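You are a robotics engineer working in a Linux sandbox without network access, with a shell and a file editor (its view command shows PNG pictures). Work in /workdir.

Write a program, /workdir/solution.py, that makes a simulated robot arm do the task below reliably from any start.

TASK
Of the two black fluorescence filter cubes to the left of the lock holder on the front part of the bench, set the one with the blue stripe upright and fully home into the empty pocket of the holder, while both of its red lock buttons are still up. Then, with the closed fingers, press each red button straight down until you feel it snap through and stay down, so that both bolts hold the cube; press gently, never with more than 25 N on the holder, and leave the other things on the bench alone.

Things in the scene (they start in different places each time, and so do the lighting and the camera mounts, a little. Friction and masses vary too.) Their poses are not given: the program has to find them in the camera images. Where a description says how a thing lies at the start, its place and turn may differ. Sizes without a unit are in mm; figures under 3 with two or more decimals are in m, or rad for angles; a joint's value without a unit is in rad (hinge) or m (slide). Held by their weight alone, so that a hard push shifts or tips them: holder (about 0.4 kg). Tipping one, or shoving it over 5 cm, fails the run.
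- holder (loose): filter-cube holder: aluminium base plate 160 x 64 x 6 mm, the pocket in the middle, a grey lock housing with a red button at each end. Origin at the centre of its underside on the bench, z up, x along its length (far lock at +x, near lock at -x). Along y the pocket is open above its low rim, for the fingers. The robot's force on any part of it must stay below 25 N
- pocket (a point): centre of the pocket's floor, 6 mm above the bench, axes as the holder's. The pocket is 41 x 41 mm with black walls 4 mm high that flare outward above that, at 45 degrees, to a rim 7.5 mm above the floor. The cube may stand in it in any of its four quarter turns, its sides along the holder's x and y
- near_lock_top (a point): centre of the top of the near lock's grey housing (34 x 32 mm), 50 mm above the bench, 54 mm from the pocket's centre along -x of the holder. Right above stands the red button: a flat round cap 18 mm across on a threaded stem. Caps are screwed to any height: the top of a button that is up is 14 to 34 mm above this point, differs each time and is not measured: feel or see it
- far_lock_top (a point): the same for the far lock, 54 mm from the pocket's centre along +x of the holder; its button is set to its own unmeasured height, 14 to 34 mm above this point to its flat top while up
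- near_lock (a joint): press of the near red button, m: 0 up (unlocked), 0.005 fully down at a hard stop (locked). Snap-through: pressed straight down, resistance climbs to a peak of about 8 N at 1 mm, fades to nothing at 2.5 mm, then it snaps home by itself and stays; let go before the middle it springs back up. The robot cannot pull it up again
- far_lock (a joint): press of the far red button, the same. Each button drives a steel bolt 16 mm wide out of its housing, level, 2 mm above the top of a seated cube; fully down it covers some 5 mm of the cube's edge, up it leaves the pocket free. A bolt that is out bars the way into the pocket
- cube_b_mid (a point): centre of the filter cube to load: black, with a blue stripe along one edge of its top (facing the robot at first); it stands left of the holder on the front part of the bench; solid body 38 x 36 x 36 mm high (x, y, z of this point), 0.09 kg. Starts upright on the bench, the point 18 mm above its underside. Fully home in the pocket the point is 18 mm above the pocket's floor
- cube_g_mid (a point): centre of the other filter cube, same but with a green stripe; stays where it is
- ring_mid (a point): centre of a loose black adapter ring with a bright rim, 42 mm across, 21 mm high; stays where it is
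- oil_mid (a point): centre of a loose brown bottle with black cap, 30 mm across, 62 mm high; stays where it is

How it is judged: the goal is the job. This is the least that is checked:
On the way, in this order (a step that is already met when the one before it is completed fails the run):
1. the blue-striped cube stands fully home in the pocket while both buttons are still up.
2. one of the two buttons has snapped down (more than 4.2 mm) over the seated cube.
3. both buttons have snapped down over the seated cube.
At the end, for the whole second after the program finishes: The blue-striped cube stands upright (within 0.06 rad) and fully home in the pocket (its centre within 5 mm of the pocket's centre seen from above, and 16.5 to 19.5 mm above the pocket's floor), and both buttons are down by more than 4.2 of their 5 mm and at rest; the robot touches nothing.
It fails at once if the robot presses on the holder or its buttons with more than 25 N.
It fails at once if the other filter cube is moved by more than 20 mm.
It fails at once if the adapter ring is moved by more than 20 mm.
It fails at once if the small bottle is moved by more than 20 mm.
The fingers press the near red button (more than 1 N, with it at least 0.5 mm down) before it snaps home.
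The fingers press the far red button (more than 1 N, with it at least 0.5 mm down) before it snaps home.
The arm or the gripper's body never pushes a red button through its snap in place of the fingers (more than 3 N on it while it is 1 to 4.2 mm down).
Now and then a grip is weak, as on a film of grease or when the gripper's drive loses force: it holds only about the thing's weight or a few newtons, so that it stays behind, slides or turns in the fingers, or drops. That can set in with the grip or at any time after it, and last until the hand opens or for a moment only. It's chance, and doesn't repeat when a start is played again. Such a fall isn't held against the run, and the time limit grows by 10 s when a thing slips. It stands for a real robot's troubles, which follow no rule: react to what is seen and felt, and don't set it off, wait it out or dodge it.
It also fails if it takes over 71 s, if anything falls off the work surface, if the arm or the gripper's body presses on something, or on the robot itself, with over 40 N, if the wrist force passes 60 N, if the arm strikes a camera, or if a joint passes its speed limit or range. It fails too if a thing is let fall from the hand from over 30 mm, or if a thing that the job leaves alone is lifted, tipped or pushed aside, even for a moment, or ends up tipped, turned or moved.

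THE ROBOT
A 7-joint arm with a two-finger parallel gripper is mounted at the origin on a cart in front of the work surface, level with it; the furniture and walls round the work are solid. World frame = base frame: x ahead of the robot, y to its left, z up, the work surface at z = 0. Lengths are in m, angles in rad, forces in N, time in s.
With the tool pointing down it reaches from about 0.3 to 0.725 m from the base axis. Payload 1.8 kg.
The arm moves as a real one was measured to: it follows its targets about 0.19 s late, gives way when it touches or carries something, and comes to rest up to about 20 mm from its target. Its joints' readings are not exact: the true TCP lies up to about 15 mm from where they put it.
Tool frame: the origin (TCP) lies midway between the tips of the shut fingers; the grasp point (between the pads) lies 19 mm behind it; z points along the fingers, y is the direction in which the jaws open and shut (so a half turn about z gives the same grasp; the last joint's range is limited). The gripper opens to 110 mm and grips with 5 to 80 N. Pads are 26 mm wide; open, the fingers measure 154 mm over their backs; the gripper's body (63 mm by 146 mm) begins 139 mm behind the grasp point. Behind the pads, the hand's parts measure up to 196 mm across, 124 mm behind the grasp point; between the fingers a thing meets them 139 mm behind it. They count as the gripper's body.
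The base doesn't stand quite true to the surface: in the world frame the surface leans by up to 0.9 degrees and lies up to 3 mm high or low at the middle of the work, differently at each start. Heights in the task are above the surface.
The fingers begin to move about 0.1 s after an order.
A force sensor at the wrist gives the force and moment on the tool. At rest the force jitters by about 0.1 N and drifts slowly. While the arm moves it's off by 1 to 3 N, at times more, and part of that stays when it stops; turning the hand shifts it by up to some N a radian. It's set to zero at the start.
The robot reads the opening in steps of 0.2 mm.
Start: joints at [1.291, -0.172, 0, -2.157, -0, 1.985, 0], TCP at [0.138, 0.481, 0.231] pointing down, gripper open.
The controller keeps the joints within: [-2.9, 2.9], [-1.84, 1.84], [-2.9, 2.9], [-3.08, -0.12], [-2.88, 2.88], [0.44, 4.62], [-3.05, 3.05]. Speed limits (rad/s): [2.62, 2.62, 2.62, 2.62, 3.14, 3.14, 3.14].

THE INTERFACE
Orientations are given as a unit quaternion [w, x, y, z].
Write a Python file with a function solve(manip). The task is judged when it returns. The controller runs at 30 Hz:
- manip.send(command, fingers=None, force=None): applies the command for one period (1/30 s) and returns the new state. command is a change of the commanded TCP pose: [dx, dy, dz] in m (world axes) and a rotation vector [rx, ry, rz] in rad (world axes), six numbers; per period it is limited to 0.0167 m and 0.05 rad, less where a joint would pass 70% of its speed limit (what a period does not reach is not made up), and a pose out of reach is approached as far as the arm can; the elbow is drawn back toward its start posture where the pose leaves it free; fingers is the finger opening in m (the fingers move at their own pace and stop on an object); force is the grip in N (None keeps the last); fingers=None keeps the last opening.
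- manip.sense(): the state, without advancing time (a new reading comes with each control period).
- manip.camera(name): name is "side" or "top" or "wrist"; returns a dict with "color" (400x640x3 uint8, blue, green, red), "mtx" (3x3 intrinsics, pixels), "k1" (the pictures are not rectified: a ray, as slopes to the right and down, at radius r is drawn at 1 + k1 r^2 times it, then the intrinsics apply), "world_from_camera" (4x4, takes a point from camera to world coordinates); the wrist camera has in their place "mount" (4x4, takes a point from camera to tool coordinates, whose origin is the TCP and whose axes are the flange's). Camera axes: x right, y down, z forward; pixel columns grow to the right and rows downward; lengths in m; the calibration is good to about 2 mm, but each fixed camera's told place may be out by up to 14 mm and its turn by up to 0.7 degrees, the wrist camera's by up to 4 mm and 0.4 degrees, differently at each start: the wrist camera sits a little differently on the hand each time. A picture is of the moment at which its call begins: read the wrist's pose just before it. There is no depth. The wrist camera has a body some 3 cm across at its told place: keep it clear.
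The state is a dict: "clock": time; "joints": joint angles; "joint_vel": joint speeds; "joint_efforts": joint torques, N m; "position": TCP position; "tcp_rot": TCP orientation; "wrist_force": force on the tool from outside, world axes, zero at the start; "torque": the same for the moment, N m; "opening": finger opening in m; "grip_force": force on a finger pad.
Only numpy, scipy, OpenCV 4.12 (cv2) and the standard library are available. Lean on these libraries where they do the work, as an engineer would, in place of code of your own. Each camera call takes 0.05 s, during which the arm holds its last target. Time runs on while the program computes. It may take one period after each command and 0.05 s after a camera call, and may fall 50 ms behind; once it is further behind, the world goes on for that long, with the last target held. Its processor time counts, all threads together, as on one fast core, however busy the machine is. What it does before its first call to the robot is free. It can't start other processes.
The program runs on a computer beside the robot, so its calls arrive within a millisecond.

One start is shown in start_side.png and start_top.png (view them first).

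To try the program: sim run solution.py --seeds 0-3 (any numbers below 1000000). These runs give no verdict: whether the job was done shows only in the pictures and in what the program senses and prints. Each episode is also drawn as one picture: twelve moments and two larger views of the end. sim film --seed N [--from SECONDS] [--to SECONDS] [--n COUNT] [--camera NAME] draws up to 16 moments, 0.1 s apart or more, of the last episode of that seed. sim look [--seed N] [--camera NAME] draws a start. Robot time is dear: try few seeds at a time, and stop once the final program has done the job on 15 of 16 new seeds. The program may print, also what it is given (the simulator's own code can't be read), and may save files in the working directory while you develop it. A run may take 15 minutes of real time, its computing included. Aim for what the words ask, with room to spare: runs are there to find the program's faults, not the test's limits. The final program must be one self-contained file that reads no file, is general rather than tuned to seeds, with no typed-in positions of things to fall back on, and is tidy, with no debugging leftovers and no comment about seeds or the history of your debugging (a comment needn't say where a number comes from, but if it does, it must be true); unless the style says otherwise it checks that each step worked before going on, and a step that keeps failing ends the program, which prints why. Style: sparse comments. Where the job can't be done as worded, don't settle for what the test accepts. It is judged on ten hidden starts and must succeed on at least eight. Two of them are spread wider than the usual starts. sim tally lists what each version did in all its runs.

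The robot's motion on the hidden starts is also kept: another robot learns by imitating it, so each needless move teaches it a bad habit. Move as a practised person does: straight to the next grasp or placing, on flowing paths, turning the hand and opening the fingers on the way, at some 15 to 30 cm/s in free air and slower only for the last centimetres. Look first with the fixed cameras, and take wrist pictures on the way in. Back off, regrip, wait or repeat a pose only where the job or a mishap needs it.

View /workdir/start_side.png

View /workdir/start_top.png

```bash
cd /workdir; ls -la; sim --help; sim run --help; sim look --help; sim film --help; nproc; python3 -c "import cv2,scipy,numpy;print(cv2.__version__,scipy.__version__,numpy.__version__)"
```

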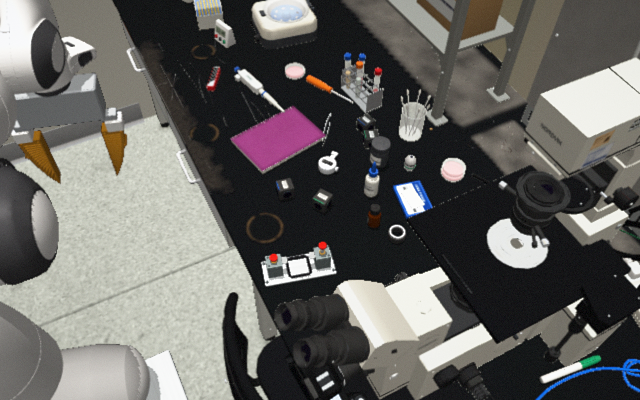

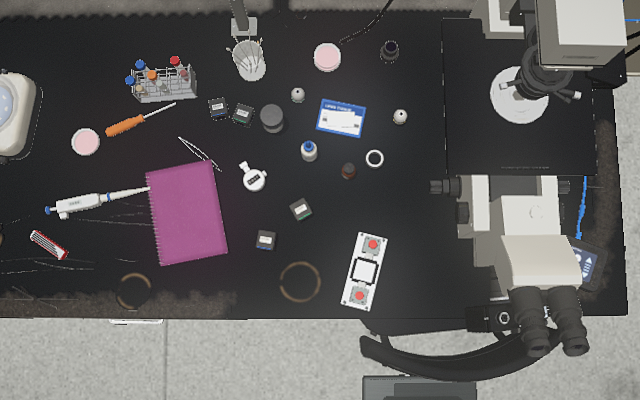

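```text
total 840
drwxr-xr-x  3 agent agent   4096 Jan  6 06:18 .
drwxr-xr-x 23 root  root    4096 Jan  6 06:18 ..
drwxr-xr-x  2 agent agent   4096 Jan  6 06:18 pics
-rw-r--r--  1 agent agent 459517 Jan  1  1970 start_side.png
-rw-r--r--  1 agent agent 383073 Jan  1  1970 start_top.png
usage: sim [-h] {run,look,film,tally} ...

positional arguments:
  {run,look,film,tally}

options:
  -h, --help            show this help message and exit
usage: sim run [-h] [--seeds SEEDS] [--film] program

positional arguments:
  program

options:
  -h, --help     show this help message and exit
  --seeds SEEDS
  --film
usage: sim look [-h] [--seed SEED] [--camera CAMERA]

options:
  -h, --help       show this help message and exit
  --seed SEED
  --camera CAMERA
usage: sim film [-h] [--seed SEED] [--from START] [--to STOP] [--n N]
                [--camera CAMERA]

options:
  -h, --help       show this help message and exit
  --seed SEED
  --from START
  --to STOP
  --n N
  --camera CAMERA
4
4.12.0 1.16.1 2.3.5
```

```bash
cd /workdir; ls pics; python3 -c "
import cv2
a=cv2.imread('start_top.png');b=cv2.imread('start_side.png');print(a.shape)
cv2.imwrite('/tmp/z.png',cv2.vconcat([cv2.resize(a[170:330,200:440],None,fx=5,fy=5,interpolation=cv2.INTER_CUBIC),cv2.resize(b[150:310,220:460],None,fx=5,fy=5,interpolation=cv2.INTER_CUBIC)]))"
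sim look --seed 1; sim look --seed 1 --camera wrist; sim tally
```

View /tmp/z.png

```text
(400, 640, 3)
picture: /workdir/pics/look_1.png
picture: /workdir/pics/look_2.png
no runs yet
```

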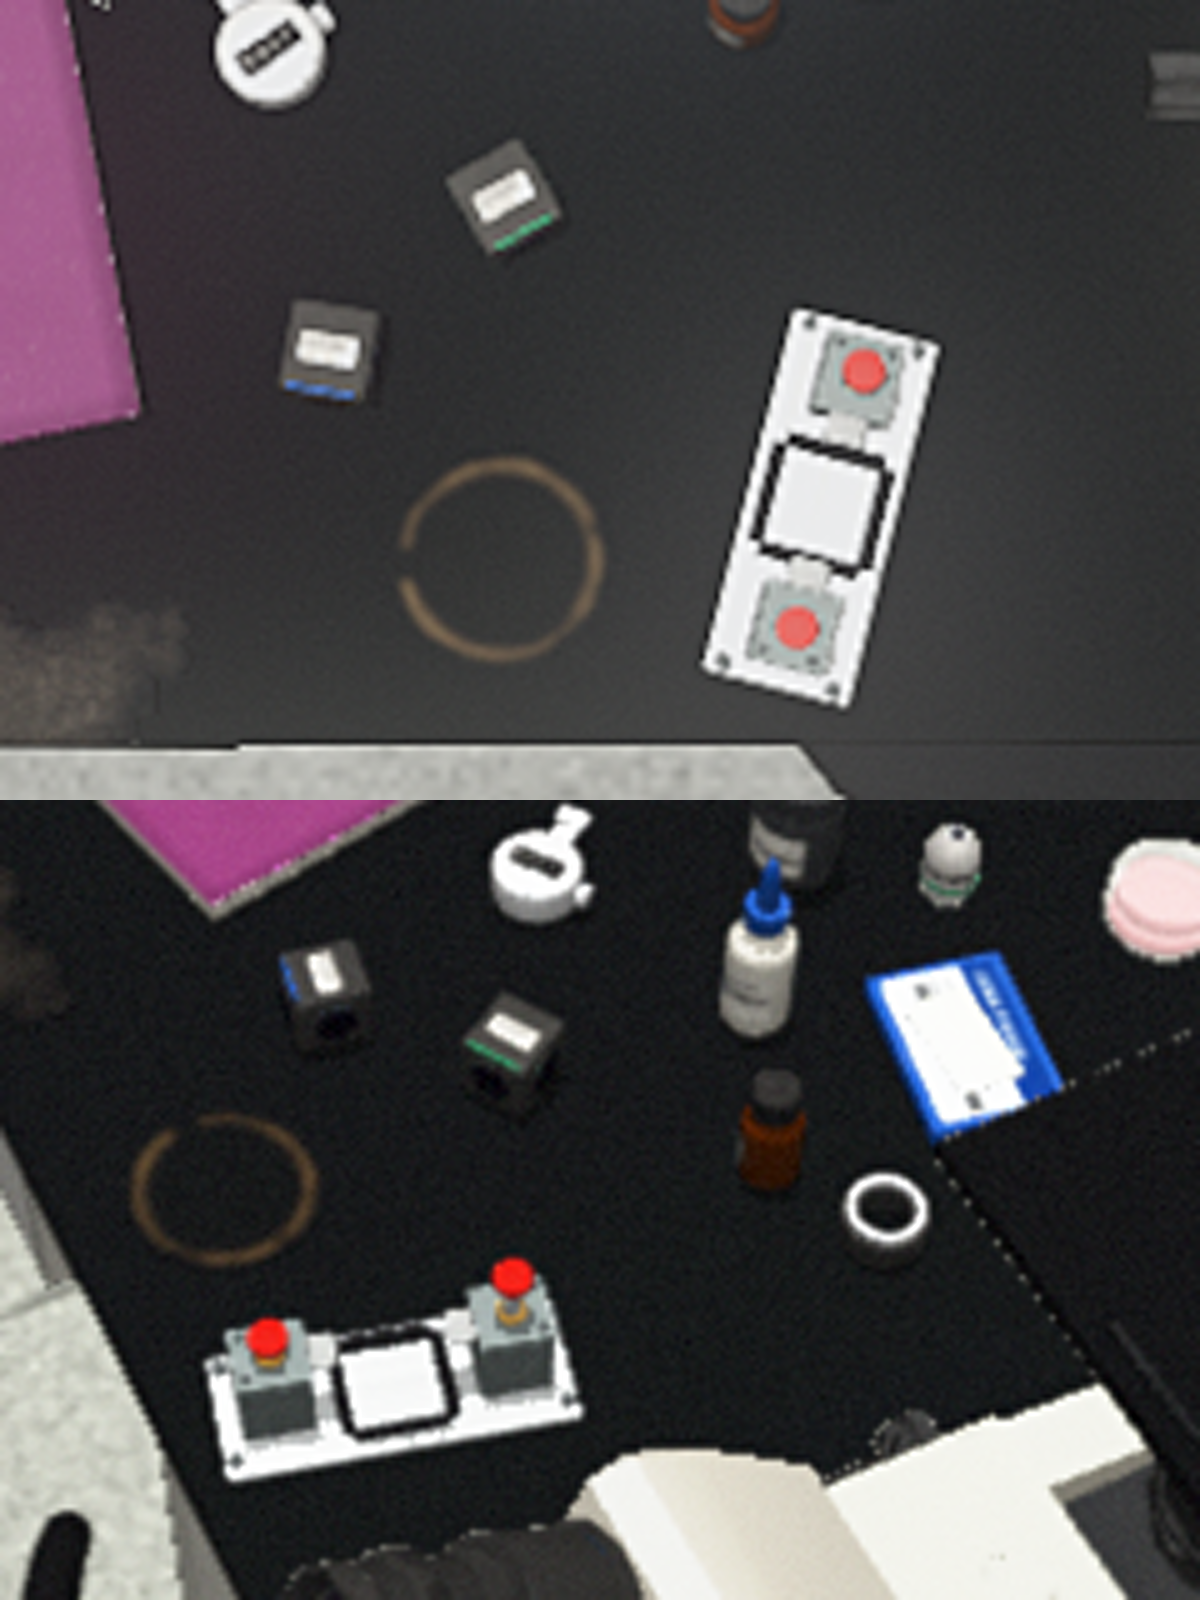

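View /workdir/pics/look_1.png

View /workdir/pics/look_2.png

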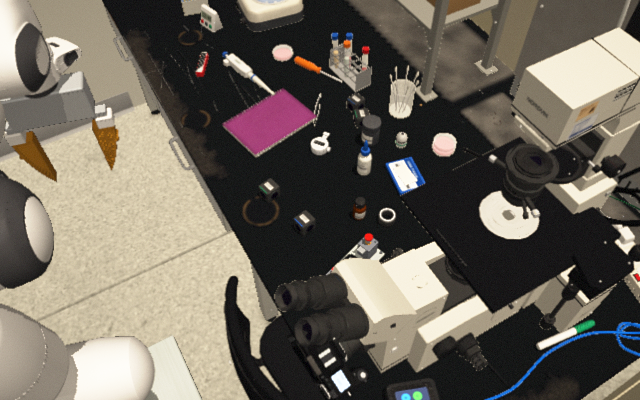

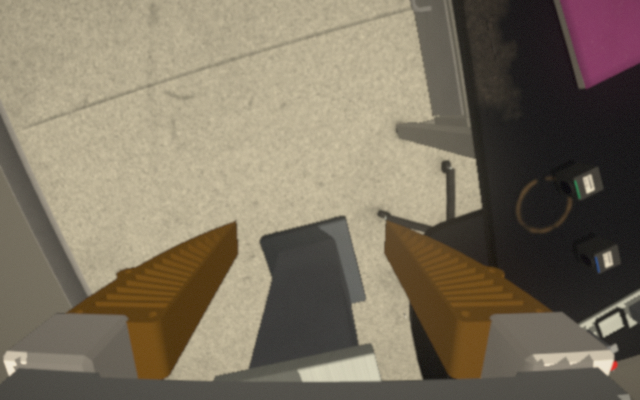

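```bash
cd /workdir; mkdir -p d; for s in $(seq 0 23); do p=$(sim look --seed $s --camera top | awk '{print $2}'); cp $p d/top_$s.png; done; python3 -c "
import cv2
im=[cv2.imread(f'd/top_{s}.png') for s in range(24)];print(im[0].shape)
im=[i[110:350,170:490] for i in im]
cv2.imwrite('/tmp/z.png',cv2.vconcat([cv2.hconcat(im[i*6:i*6+6]) for i in range(4)]))"
cat > cap.py <<'E'
import pickle,time,numpy as np
def solve(m):
    np.set_printoptions(precision=4,suppress=True)
    s=m.sense();print(s)
    c={n:m.camera(n) for n in('top','side','wrist')}
    for n in c: print(n,{k:v for k,v in c[n].items() if k!='color'})
    pickle.dump((s,c),open('/workdir/d/cap0.pkl','wb'))
E
sim run cap.py --seeds 0
```

View /tmp/z.png

```text
(400, 640, 3)
seed 0: ran (1.45 s)
  peaks (forces smoothed over 0.04 s; joint_speed as a share of its limit): {'wrist_N': 0.05, 'joint_speed': 0.0}
  printed:
    {'clock': 0.0, 'joints': array([ 1.291 , -0.1674,  0.    , -2.1576, -0.    ,  1.9854,  0.    ]), 'joint_vel': array([-0.0038, -0.0022, -0.0033, -0.0005,  0.0017,  0.0062,  0.0006]), 'joint_efforts': array([ -0.1321, -28.1727,  -0.2293,  25.504 ,   0.7366,   2.7112,
             0.0508]), 'position': array([0.1379, 0.4799, 0.2286]), 'tcp_rot': array([ 0.0015,  0.7988,  0.6016, -0.0019]), 'wrist_force': array([0., 0., 0.]), 'torque': array([-0.0019, -0.0012, -0.0029]), 'grip_force': 0.0, 'opening': 0.11042400000000001}
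    top {'mtx': array([[632.2606,   0.    , 327.9249],
           [  0.    , 632.2606, 207.9765],
           [  0.    ,   0.    ,   1.    ]]), 'k1': -0.0912656493537819, 'world_from_camera': array([[-0.003 , -0.9929,  0.1187,  0.4404],
           [-1.    ,  0.0039,  0.0066,  0.2967],
           [-0.007 , -0.1187, -0.9929,  1.3724],
           [ 0.    ,  0.    ,  0.    ,  1.    ]])}
    side {'mtx': array([[570.6278,   0.    , 320.6416],
           [  0.    , 570.6278, 200.6482],
           [  0.    ,   0.    ,   1.    ]]), 'k1': -0.045966304644011496, 'world_from_camera': array([[ 0.8569, -0.4205,  0.2983,  0.1776],
           [-0.5148, -0.6675,  0.538 , -0.424 ],
           [-0.0271, -0.6146, -0.7884,  1.0919],
           [ 0.    ,  0.    ,  0.    ,  1.    ]])}
    wrist {'mtx': array([[312.5948,   0.    , 313.7028],
           [  0.    , 312.5948, 200.8563],
           [  0.    ,   0.    ,   1.    ]]), 'k1': -0.0536302862975834, 'mount': array([[ 0.0009, -0.9695, -0.2453,  0.0825],
           [ 1.    ,  0.0006,  0.0012, -0.0018],
           [-0.001 , -0.2453,  0.9695, -0.2207],
           [ 0.    ,  0.    ,  0.    ,  1.    ]])}
1 run
```

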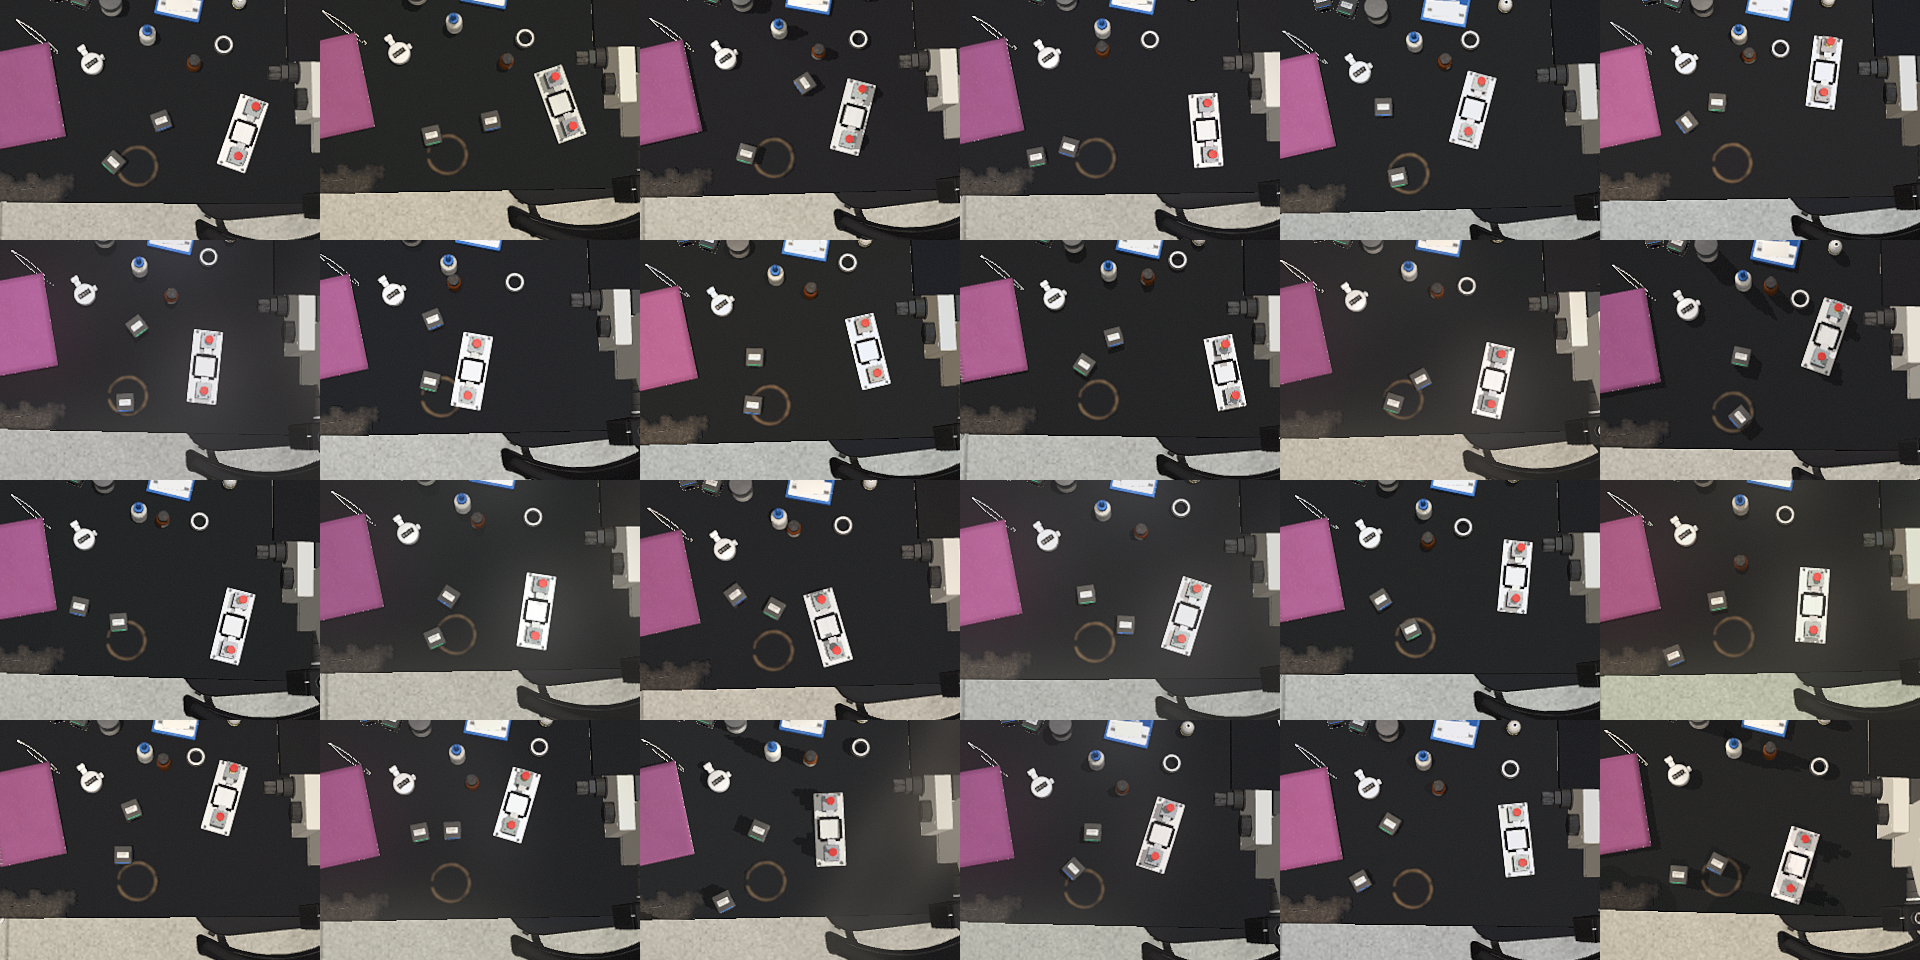

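```bash
cd /workdir; cat > geo.py <<'E'
import numpy as np,cv2,pickle
def back(c,uv,z):
    K=c['mtx'];n=cv2.undistortPoints(np.float64(uv).reshape(-1,1,2),K,np.array([c['k1'],0,0,0])).reshape(-1,2)
    T=c['world_from_camera'];d=np.c_[n,np.ones(len(n))]@T[:3,:3].T
    return T[:3,3]+d*((z-T[2,3])/d[:,2])[:,None]
if __name__=='__main__':
    s,c=pickle.load(open('d/cap0.pkl','rb'))
    print(back(c['top'],[[331,231]],.036),back(c['top'],[[413,243]],.006))
    cv2.imwrite('/tmp/z.png',cv2.resize(cv2.vconcat([c['top']['color'],c['side']['color']]),None,fx=2,fy=2,interpolation=cv2.INTER_CUBIC))
E
python3 geo.py
```

View /tmp/z.png

```text
[[0.55102015 0.29925535 0.036     ]] [[0.52672537 0.12191366 0.006     ]]
```

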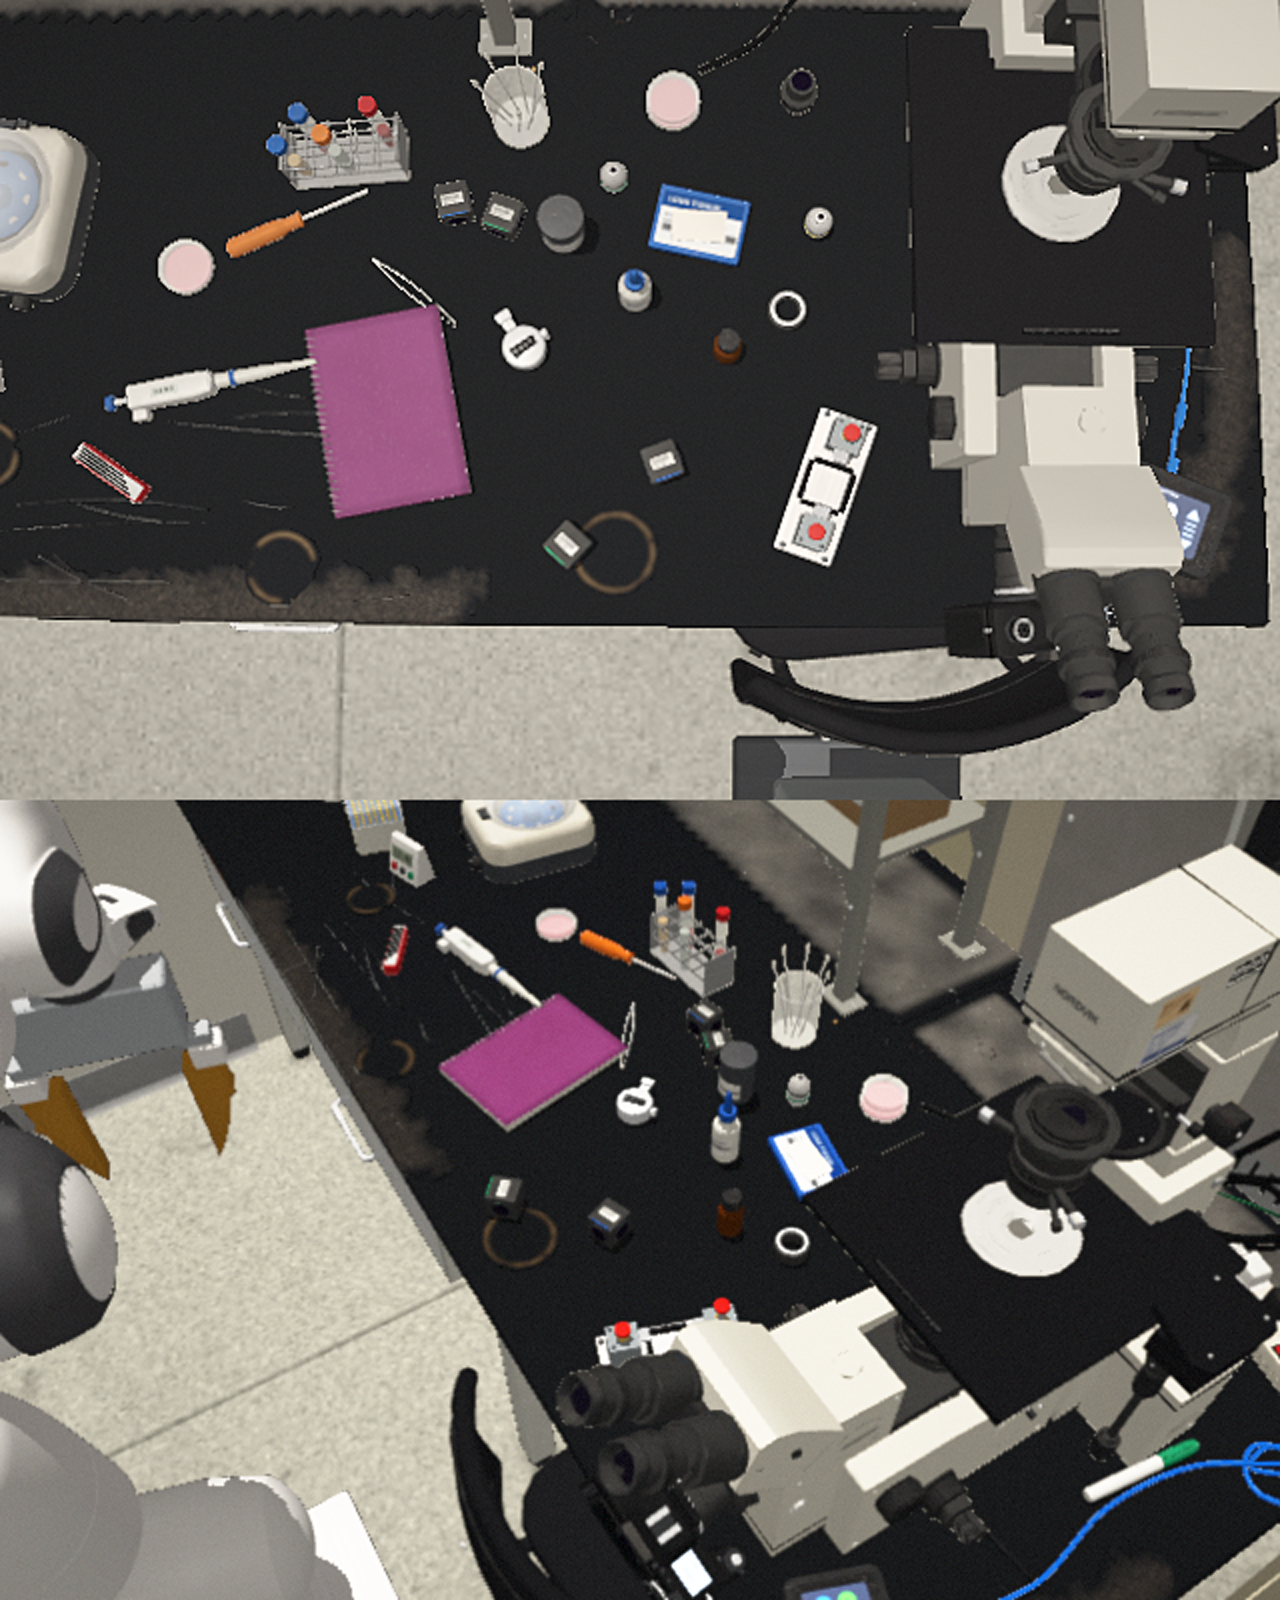

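```bash
cd /workdir; cat > ex1.py <<'E'
import pickle,numpy as np
from scipy.spatial.transform import Rotation as R
def solve(m):
    s=m.sense();log=[];pics=[]
    P=s['position'].copy();Q=R.from_quat(s['tcp_rot'],scalar_first=True)
    def down(y): return R.from_euler('z',y)*R.from_euler('x',np.pi)
    def pic():
        s=m.sense();c=m.camera('wrist');pics.append((s,c))
    def go(p,y,T,hold=20,f=None,every=0):
        nonlocal P,Q
        p0=P.copy();q0=Q;rv=(down(y)*q0.inv()).as_rotvec();n=int(T*30)
        for i in range(1,n+hold+1):
            u=min(1,i/n);u=u**3*(10-15*u+6*u*u)
            p1=p0+(np.array(p)-p0)*u;q1=R.from_rotvec(rv*u)*q0
            s=m.send(np.r_[p1-P,(q1*Q.inv()).as_rotvec()],fingers=f)
            P,Q=p1,q1;log.append((P.copy(),Q.as_quat(scalar_first=True),s))
            if every and i%every==0: pic()
        pic()
    pic()
    go([.55,.30,.12],.35,2.4,f=.07,every=15)
    go([.55,.30,.06],.35,.8)
    go([.55,.30,.12],.35,.8,f=.036)
    go([.527,.122,.12],-.35,1.4,every=15)
    go([.527,.122,.07],-.35,.8,f=.05)
    go([.527,.122,.12],-.35,.8,f=0)
    go([.577,.104,.11],-.35,.8)
    go([.582,.104,.11],-.35,1)
    go([.582,.109,.11],-.35,1)
    go([.582,.109,.10],-.35,1)
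    go([.572,.099,.11],-.35,2)
    pickle.dump((log,pics),open('/workdir/d/ex1.pkl','wb'))
E
sim run ex1.py --seeds 0; python3 -c "import matplotlib" ; cat > an1.py <<'E'
import pickle,numpy as np,cv2
from scipy.spatial.transform import Rotation as R
np.set_printoptions(precision=1,suppress=True,linewidth=200)
log,pics=pickle.load(open('d/ex1.pkl','rb'))
for P,Q,s in log[::5]:
    print('%.2f'%s['clock'],P*1e3,(s['position']-P)*1e3,np.degrees((R.from_quat(s['tcp_rot'],scalar_first=True)*R.from_quat(Q,scalar_first=True).inv()).as_rotvec()),s['wrist_force'],round(s['opening']*1e3,1))
print(len(pics))
im=[c['color'] for s,c in pics][2:18]
im=im[:15]
cv2.imwrite('/tmp/z.png',cv2.vconcat([cv2.hconcat(im[i*3:i*3+3]) for i in range(5)]))
E
python3 an1.py
```

View /tmp/z.png

```text
seed 0: ran (22.53 s)
  peaks (forces smoothed over 0.04 s; joint_speed as a share of its limit): {'wrist_N': 1.71, 'joint_speed': 0.17}
seed 0 drawn, picture: /workdir/pics/film_2_0.png
1 run
0.08 [137.9 479.9 228.6] [-0.  0.  0.] [ 0. -0.  0.] [-0.1 -0.1  0. ] 110.4
0.25 [140. 479. 228.] [-2.1  0.9  0.6] [-0.   0.   0.3] [-0.1 -0.1 -0. ] 84.8
0.42 [149.4 474.9 225.5] [-10.9   4.8   3. ] [-0.   0.   1.4] [-0.7  0.1  0. ] 70.5
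0.63 [169.4 466.2 220.3] [-21.1   7.9   5.4] [-0.3  0.3  2.7] [-1.   0.7 -0.2] 70.0
0.80 [200.6 452.5 212. ] [-36.3  14.1   9.4] [-0.4  0.6  4.8] [-1.2  0.6 -0.2] 70.0
0.97 [242.  434.4 201.1] [-50.8  20.9  13.6] [-0.2  0.8  6.7] [-1.6  0.1 -0.4] 70.0
1.18 [291.  413.1 188.2] [-44.9  18.2  13. ] [0.2 1.  6.3] [ 0.6 -0.1  0. ] 70.0
1.35 [343.9 389.9 174.3] [-57.3  22.1  15.7] [0.3 1.  8.1] [-0.4  0.8 -0.9] 70.0
1.52 [396.9 366.8 160.3] [-66.6  23.1  15.8] [0.5 0.7 9. ] [ 0.2  0.9 -0.3] 70.0
1.73 [445.9 345.5 147.4] [-47.6   8.   10.6] [-0.   0.1  6.9] [ 2.2 -0.2 -0.3] 70.0
1.90 [487.3 327.4 136.5] [-49.2   6.6  10.5] [-0.3 -0.   7.2] [ 1.3 -0.9 -0.3] 70.0
2.07 [518.5 313.7 128.3] [-46.3   7.    9.8] [-0.3  0.   6.4] [ 1.1 -0.9 -0.5] 70.0
2.28 [538.5 305.  123. ] [-25.5  -1.6   4. ] [-0.4 -0.1  3.8] [ 2.3 -0.4 -0. ] 70.0
2.45 [547.9 300.9 120.6] [-16.2  -4.8   0.2] [-0.6 -0.2  2.9] [ 1.5 -0.6 -0.5] 70.0
2.62 [550. 300. 120.] [-7.9 -6.6 -1.9] [-0.7 -0.4  1.9] [ 1.6 -1.  -0.3] 70.0
2.83 [550. 300. 120.] [-3.8 -5.7 -2.7] [-0.5 -0.5  1.4] [ 1.3 -0.9 -0.1] 70.0
3.00 [550. 300. 120.] [-4.  -3.9 -2.5] [-0.3 -0.4  1.3] [ 1.2 -1.1 -0.1] 70.0
3.17 [550. 300. 120.] [-4.4 -2.6 -2.7] [-0.1 -0.3  1.2] [ 1.3 -0.9 -0.5] 70.0
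3.38 [550. 300. 120.] [-4.8 -1.6 -3. ] [ 0.1 -0.2  1.1] [ 1.2 -1.  -0.3] 70.0
3.60 [550.  300.  117.9] [-5.  -0.9 -1. ] [ 0.3 -0.1  1.1] [ 1.  -0.8 -0.1] 70.0
3.77 [550.  300.  103.5] [-5.7 -0.3 12.5] [0.4 0.1 1. ] [ 1.1 -1.   0.3] 70.0
3.93 [550.  300.   80.8] [-5.9 -0.2 27.4] [0.3 0.3 1. ] [ 0.7 -0.6  0.5] 70.0
4.10 [550.  300.   63.9] [-3.5  0.  24.2] [0.1 0.3 1. ] [ 1.5 -1.2  0.2] 70.0
4.27 [550. 300.  60.] [-3.5 -0.8  5.4] [-0.2  0.5  1. ] [ 1.4 -1.3 -1. ] 70.0
4.43 [550. 300.  60.] [-3.7 -0.6 -4.1] [-0.3  0.7  1. ] [ 1.1 -0.7 -1. ] 70.0
4.60 [550. 300.  60.] [-3.4  0.3 -4.3] [-0.1  0.7  0.9] [ 1.4 -0.8  0. ] 70.0
4.77 [550. 300.  60.] [-3.4  0.7 -4.5] [0.  0.7 0.9] [ 1.1 -1.  -0.2] 70.0
4.93 [550. 300.  60.] [-3.4  0.8 -4.7] [0.  0.7 0.9] [ 1.2 -0.8 -0.1] 70.0
5.15 [550.  300.   63.9] [-3.5  0.9 -8.8] [0.  0.7 0.9] [ 1.  -1.  -0.2] 55.7
5.32 [550.  300.   80.8] [ -3.2   0.9 -25. ] [0.  0.6 0.9] [ 1.2 -1.  -1.2] 36.6
5.48 [550.  300.  103.5] [  1.    3.2 -37.6] [ 0.4 -0.1  0.9] [ 1.1 -1.2 -1.1] 35.9
5.65 [550.  300.  117.9] [  3.2   5.2 -30. ] [ 0.7 -0.5  0.9] [ 0.9 -0.8  0.2] 35.9
5.82 [550. 300. 120.] [  3.6   5.9 -11.2] [ 1.  -0.7  0.9] [ 1.3 -1.   1.1] 35.9
5.98 [550. 300. 120.] [ 3.2  5.5 -4.5] [ 1.  -0.8  0.9] [ 1.2 -1.   0.6] 35.9
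6.15 [550. 300. 120.] [ 2.6  5.2 -4.8] [ 1.  -0.7  0.9] [ 1.3 -0.8 -0.1] 35.9
6.32 [550. 300. 120.] [ 2.4  5.2 -4.9] [ 1.  -0.7  0.9] [ 1.4 -0.8 -0.2] 35.9
6.53 [550. 300. 120.] [ 2.4  5.2 -5. ] [ 1.  -0.6  0.9] [ 1.3 -0.9 -0.2] 35.9
6.70 [549.5 295.9 120. ] [ 3.   9.2 -5. ] [ 1.  -0.6  1.8] [ 1.4 -0.6 -0.2] 35.9
6.87 [547.3 279.3 120. ] [ 6.2 23.6 -5.1] [ 0.9 -0.7  4.6] [ 1.  -0.   0.4] 35.9
7.08 [543.4 249.3 120. ] [10.9 35.5 -7.8] [ 0.7 -0.2  6.4] [ 1.5  0.1 -0. ] 35.9
7.25 [538.5 211.  120. ] [13.2 47.4 -8.2] [0.4 0.4 9.9] [ 1.2  0.  -0.8] 35.9
7.42 [533.6 172.7 120. ] [13.3 49.8 -7. ] [ 0.1  0.9 10.8] [ 0.6 -0.5  0.2] 35.9
7.63 [529.7 142.7 120. ] [10.9 27.1 -5.3] [0.  1.  6.9] [ 1.1 -2.6 -0.3] 35.9
7.80 [527.5 126.1 120. ] [ 7.4 18.  -4.5] [0.1 1.1 5.3] [ 1.5 -2.2  0.1] 35.9
7.97 [527. 122. 120.] [ 3.6  9.1 -4.5] [0.2 1.1 2.7] [ 1.1 -2.6  0.1] 35.9
8.18 [527. 122. 120.] [ 1.4  3.5 -4.7] [0.3 1.  1.1] [ 1.3 -2.2 -0. ] 35.9
8.35 [527. 122. 120.] [ 1.2  3.5 -4.9] [0.3 1.  0.9] [ 1.2 -2.3  0.2] 35.9
8.52 [527. 122. 120.] [ 1.1  3.8 -5. ] [0.3 1.  0.9] [ 1.3 -2.1 -0. ] 35.9
8.73 [527. 122. 120.] [ 1.1  3.9 -5. ] [0.3 1.  0.9] [ 1.4 -2.1  0.1] 35.9
8.95 [527.  122.  118.2] [ 1.2  3.8 -3.3] [0.3 1.  0.9] [ 1.2 -2.1  0. ] 40.8
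9.12 [527.  122.  106.2] [1.2 3.9 7.8] [0.3 1.  0.9] [ 1.3 -2.3  0.4] 49.7
9.28 [527.  122.   87.3] [-0.1  3.6 20.5] [0.4 0.7 0.9] [ 1.5 -2.2  0.8] 50.1
9.45 [527.  122.   73.2] [-2.5  2.5 20. ] [0.3 0.5 0.8] [ 1.3 -2.1  0.6] 50.1
9.62 [527. 122.  70.] [-4.   1.4  6.3] [0.1 0.6 0.8] [ 1.9 -2.3 -0.4] 50.1
9.78 [527. 122.  70.] [-4.2  1.2 -1.7] [0.  0.8 0.9] [ 1.4 -2.3 -0.6] 50.1
9.95 [527. 122.  70.] [-3.8  1.5 -2.1] [0.1 0.7 0.9] [ 1.4 -2.3  0.3] 50.1
10.12 [527. 122.  70.] [-3.6  1.6 -2.1] [0.1 0.7 0.9] [ 1.5 -2.4  0.1] 50.1
10.28 [527. 122.  70.] [-3.7  1.7 -2.1] [0.1 0.7 0.8] [ 1.4 -2.3  0.1] 50.1
10.50 [527.  122.   73.2] [-3.7  1.9 -5.4] [0.2 0.7 0.8] [ 1.4 -2.2  0.3] 35.8
10.67 [527.  122.   87.3] [ -3.7   2.1 -19.4] [0.2 0.7 0.8] [ 1.5 -2.4 -0.1] 1.5
10.83 [527.  122.  106.2] [ -0.    3.5 -32. ] [0.4 0.1 0.9] [ 1.2 -2.4 -1.1] 0.5
11.00 [527.  122.  118.2] [  3.1   4.9 -27.1] [ 0.7 -0.4  0.9] [ 1.6 -2.2 -0.6] 0.5
11.17 [527. 122. 120.] [  4.1   5.6 -11.6] [ 0.8 -0.7  0.9] [ 0.8 -1.9  0.4] 0.5
11.33 [527. 122. 120.] [ 3.8  5.4 -5.5] [ 0.9 -0.8  0.9] [ 1.  -2.2  0.3] 0.5
11.50 [527. 122. 120.] [ 3.3  5.3 -5.6] [ 0.9 -0.8  0.9] [ 1.2 -2.1 -0.3] 0.5
11.67 [527. 122. 120.] [ 3.2  5.3 -5.6] [ 0.9 -0.7  0.9] [ 1.2 -2.2 -0.2] 0.5
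11.88 [527. 122. 120.] [ 3.1  5.3 -5.6] [ 0.9 -0.7  0.9] [ 1.2 -2.1 -0.2] 0.5
12.05 [532.2 120.1 119. ] [-2.   7.1 -4.6] [ 0.9 -0.7  0.9] [ 1.2 -2.  -0.3] 0.5
12.22 [548.1 114.4 115.8] [-16.9  10.9  -1.1] [ 0.9 -0.8  0.7] [ 0.6 -1.9 -0.1] 0.5
12.38 [566.5 107.8 112.1] [-25.4  12.3   3.4] [ 0.8 -1.1  0.1] [ 0.4 -1.9  0. ] 0.5
12.55 [576.2 104.3 110.2] [-18.2   9.    3.1] [ 0.7 -1.3 -0.9] [ 1.4 -1.8  0.6] 0.5
12.72 [577. 104. 110.] [-5.9  4.5 -1.6] [ 0.5 -1.3 -1.2] [ 1.8 -2.6 -0.3] 0.5
12.88 [577. 104. 110.] [-1.6  3.5 -4.5] [ 0.4 -1.1 -1.3] [ 1.5 -2.1 -0.1] 0.5
13.05 [577. 104. 110.] [-1.2  3.7 -4.2] [ 0.4 -1.1 -1.3] [ 1.4 -2.4  0.1] 0.5
13.22 [577. 104. 110.] [-1.   4.1 -3.8] [ 0.4 -1.1 -1.2] [ 1.4 -2.3  0.2] 0.5
13.43 [577. 104. 110.] [-1.   4.4 -3.8] [ 0.4 -1.1 -1.2] [ 1.1 -2.2  0.1] 0.5
13.60 [577.4 104.  110. ] [-1.5  4.4 -3.8] [ 0.4 -1.1 -1.2] [ 1.1 -2.3  0.1] 0.5
13.77 [578.6 104.  110. ] [-2.5  4.3 -3.6] [ 0.4 -1.1 -1.2] [ 1.2 -2.3  0.1] 0.5
13.93 [580.1 104.  110. ] [-3.5  4.3 -3. ] [ 0.4 -1.1 -1.2] [ 1.  -2.2  0.2] 0.5
14.10 [581.4 104.  110. ] [-3.7  4.2 -2.5] [ 0.4 -1.1 -1.2] [ 1.  -2.   0.3] 0.5
14.27 [582. 104. 110.] [-2.9  4.2 -2.5] [ 0.4 -1.1 -1.2] [ 1.  -2.3  0.1] 0.5
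14.43 [582. 104. 110.] [-2.1  4.2 -2.8] [ 0.4 -1.1 -1.2] [ 1.3 -2.4 -0.2] 0.5
14.60 [582. 104. 110.] [-1.9  4.2 -2.9] [ 0.4 -1.1 -1.2] [ 1.2 -2.2  0.1] 0.5
14.77 [582. 104. 110.] [-1.8  4.2 -2.9] [ 0.4 -1.1 -1.2] [ 1.3 -2.2 -0. ] 0.5
14.93 [582. 104. 110.] [-1.8  4.2 -2.9] [ 0.4 -1.1 -1.2] [ 1.2 -2.3  0. ] 0.5
15.15 [582. 104. 110.] [-1.8  4.2 -2.9] [ 0.4 -1.1 -1.2] [ 1.  -2.3 -0. ] 0.5
15.32 [582.  104.4 110. ] [-1.8  3.8 -2.9] [ 0.4 -1.1 -1.2] [ 1.2 -2.4  0.1] 0.5
15.48 [582.  105.6 110. ] [-1.9  2.9 -2.8] [ 0.4 -1.1 -1.1] [ 1.  -2.3  0.1] 0.5
15.65 [582.  107.1 110. ] [-1.9  2.4 -2.8] [ 0.5 -1.1 -1. ] [ 1.6 -2.6 -0.2] 0.5
15.82 [582.  108.4 110. ] [-2.   2.6 -2.8] [ 0.5 -1.1 -0.9] [ 1.4 -2.2 -0.1] 0.5
15.98 [582. 109. 110.] [-2.   3.4 -2.8] [ 0.5 -1.1 -0.8] [ 1.4 -1.9 -0.1] 0.5
16.15 [582. 109. 110.] [-1.9  4.  -2.8] [ 0.5 -1.1 -0.7] [ 1.3 -2.  -0.1] 0.5
16.32 [582. 109. 110.] [-1.9  4.1 -2.8] [ 0.5 -1.1 -0.7] [ 1.2 -2.  -0. ] 0.5
16.48 [582. 109. 110.] [-1.9  4.1 -2.8] [ 0.5 -1.1 -0.7] [ 1.3 -2.2 -0. ] 0.5
16.65 [582. 109. 110.] [-1.9  4.  -2.8] [ 0.5 -1.1 -0.7] [ 1.3 -2.   0. ] 0.5
16.87 [582. 109. 110.] [-1.9  4.  -2.8] [ 0.5 -1.1 -0.7] [ 1.3 -2.  -0.1] 0.5
17.03 [582.  109.  109.1] [-1.9  4.  -2. ] [ 0.5 -1.1 -0.7] [ 1.3 -2.1  0.1] 0.5
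17.20 [582.  109.  106.8] [-2.1  4.  -0.1] [ 0.5 -1.  -0.7] [ 1.4 -2.2  0. ] 0.5
17.37 [582.  109.  103.8] [-2.7  3.8  1.3] [ 0.5 -0.9 -0.7] [ 1.3 -2.3 -0. ] 0.5
17.53 [582.  109.  101.2] [-3.7  3.6  1.1] [ 0.4 -0.6 -0.7] [ 1.3 -2.3 -0.7] 0.5
17.70 [582.  109.  100.1] [-4.7  3.3 -0.4] [ 0.4 -0.4 -0.7] [ 1.  -2.1 -0.2] 0.5
17.87 [582. 109. 100.] [-5.3  3.2 -1.8] [ 0.3 -0.2 -0.7] [ 1.2 -2.  -0.1] 0.5
18.03 [582. 109. 100.] [-5.4  3.2 -2. ] [ 0.3 -0.2 -0.7] [ 1.3 -2.   0.1] 0.5
18.20 [582. 109. 100.] [-5.4  3.2 -2. ] [ 0.3 -0.2 -0.7] [ 1.3 -2.  -0.1] 0.5
18.37 [582. 109. 100.] [-5.4  3.2 -2. ] [ 0.3 -0.2 -0.7] [ 1.3 -2.1  0. ] 0.5
18.58 [582. 109. 100.] [-5.4  3.2 -2. ] [ 0.3 -0.2 -0.7] [ 1.4 -2.1  0.1] 0.5
18.75 [581.9 108.9 100.1] [-5.2  3.3 -2.1] [ 0.3 -0.2 -0.7] [ 1.4 -2.  -0. ] 0.5
18.92 [581.4 108.4 100.6] [-4.8  3.7 -2.6] [ 0.3 -0.2 -0.7] [ 1.4 -2.  -0. ] 0.5
19.08 [580.6 107.6 101.4] [-3.9  4.2 -3.4] [ 0.3 -0.2 -0.7] [ 1.4 -2.1 -0.1] 0.5
19.25 [579.4 106.4 102.6] [-2.6  4.8 -4.6] [ 0.3 -0.2 -0.8] [ 1.3 -1.9  0. ] 0.5
19.42 [577.9 104.9 104.1] [-1.   5.4 -6.1] [ 0.3 -0.2 -0.8] [ 1.3 -2.1 -0.1] 0.5
19.58 [576.4 103.4 105.6] [ 0.8  5.8 -7.6] [ 0.3 -0.2 -0.9] [ 1.7 -1.9 -0. ] 0.5
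19.75 [574.9 101.9 107.1] [ 2.5  6.2 -9.1] [ 0.3 -0.2 -1. ] [ 1.3 -2.   0.2] 0.5
19.92 [573.6 100.6 108.4] [  4.1   6.3 -10. ] [ 0.3 -0.2 -1.1] [ 1.4 -2.2  0.1] 0.5
20.08 [572.7  99.7 109.3] [ 5.8  6.4 -9.5] [ 0.3 -0.4 -1.2] [ 1.3 -1.9 -0.2] 0.5
20.25 [572.2  99.2 109.8] [ 7.   6.3 -8.5] [ 0.3 -0.5 -1.3] [ 1.3 -2.1 -0.1] 0.5
20.42 [572.  99. 110.] [ 7.6  6.1 -7.8] [ 0.3 -0.6 -1.3] [ 1.4 -2.3  0.1] 0.5
20.58 [572.  99. 110.] [ 7.8  5.9 -7.6] [ 0.3 -0.6 -1.3] [ 1.5 -2.2 -0.1] 0.5
20.75 [572.  99. 110.] [ 7.8  5.9 -7.6] [ 0.3 -0.6 -1.3] [ 1.6 -2.2 -0.1] 0.5
20.92 [572.  99. 110.] [ 7.8  5.8 -7.6] [ 0.3 -0.6 -1.3] [ 1.4 -2.1 -0.1] 0.5
21.08 [572.  99. 110.] [ 7.8  5.8 -7.6] [ 0.3 -0.6 -1.3] [ 1.6 -2.3 -0.2] 0.5
22
Traceback (most recent call last):
  File "<string>", line 1, in <module>
    import matplotlib
ModuleNotFoundError: No module named 'matplotlib'
```

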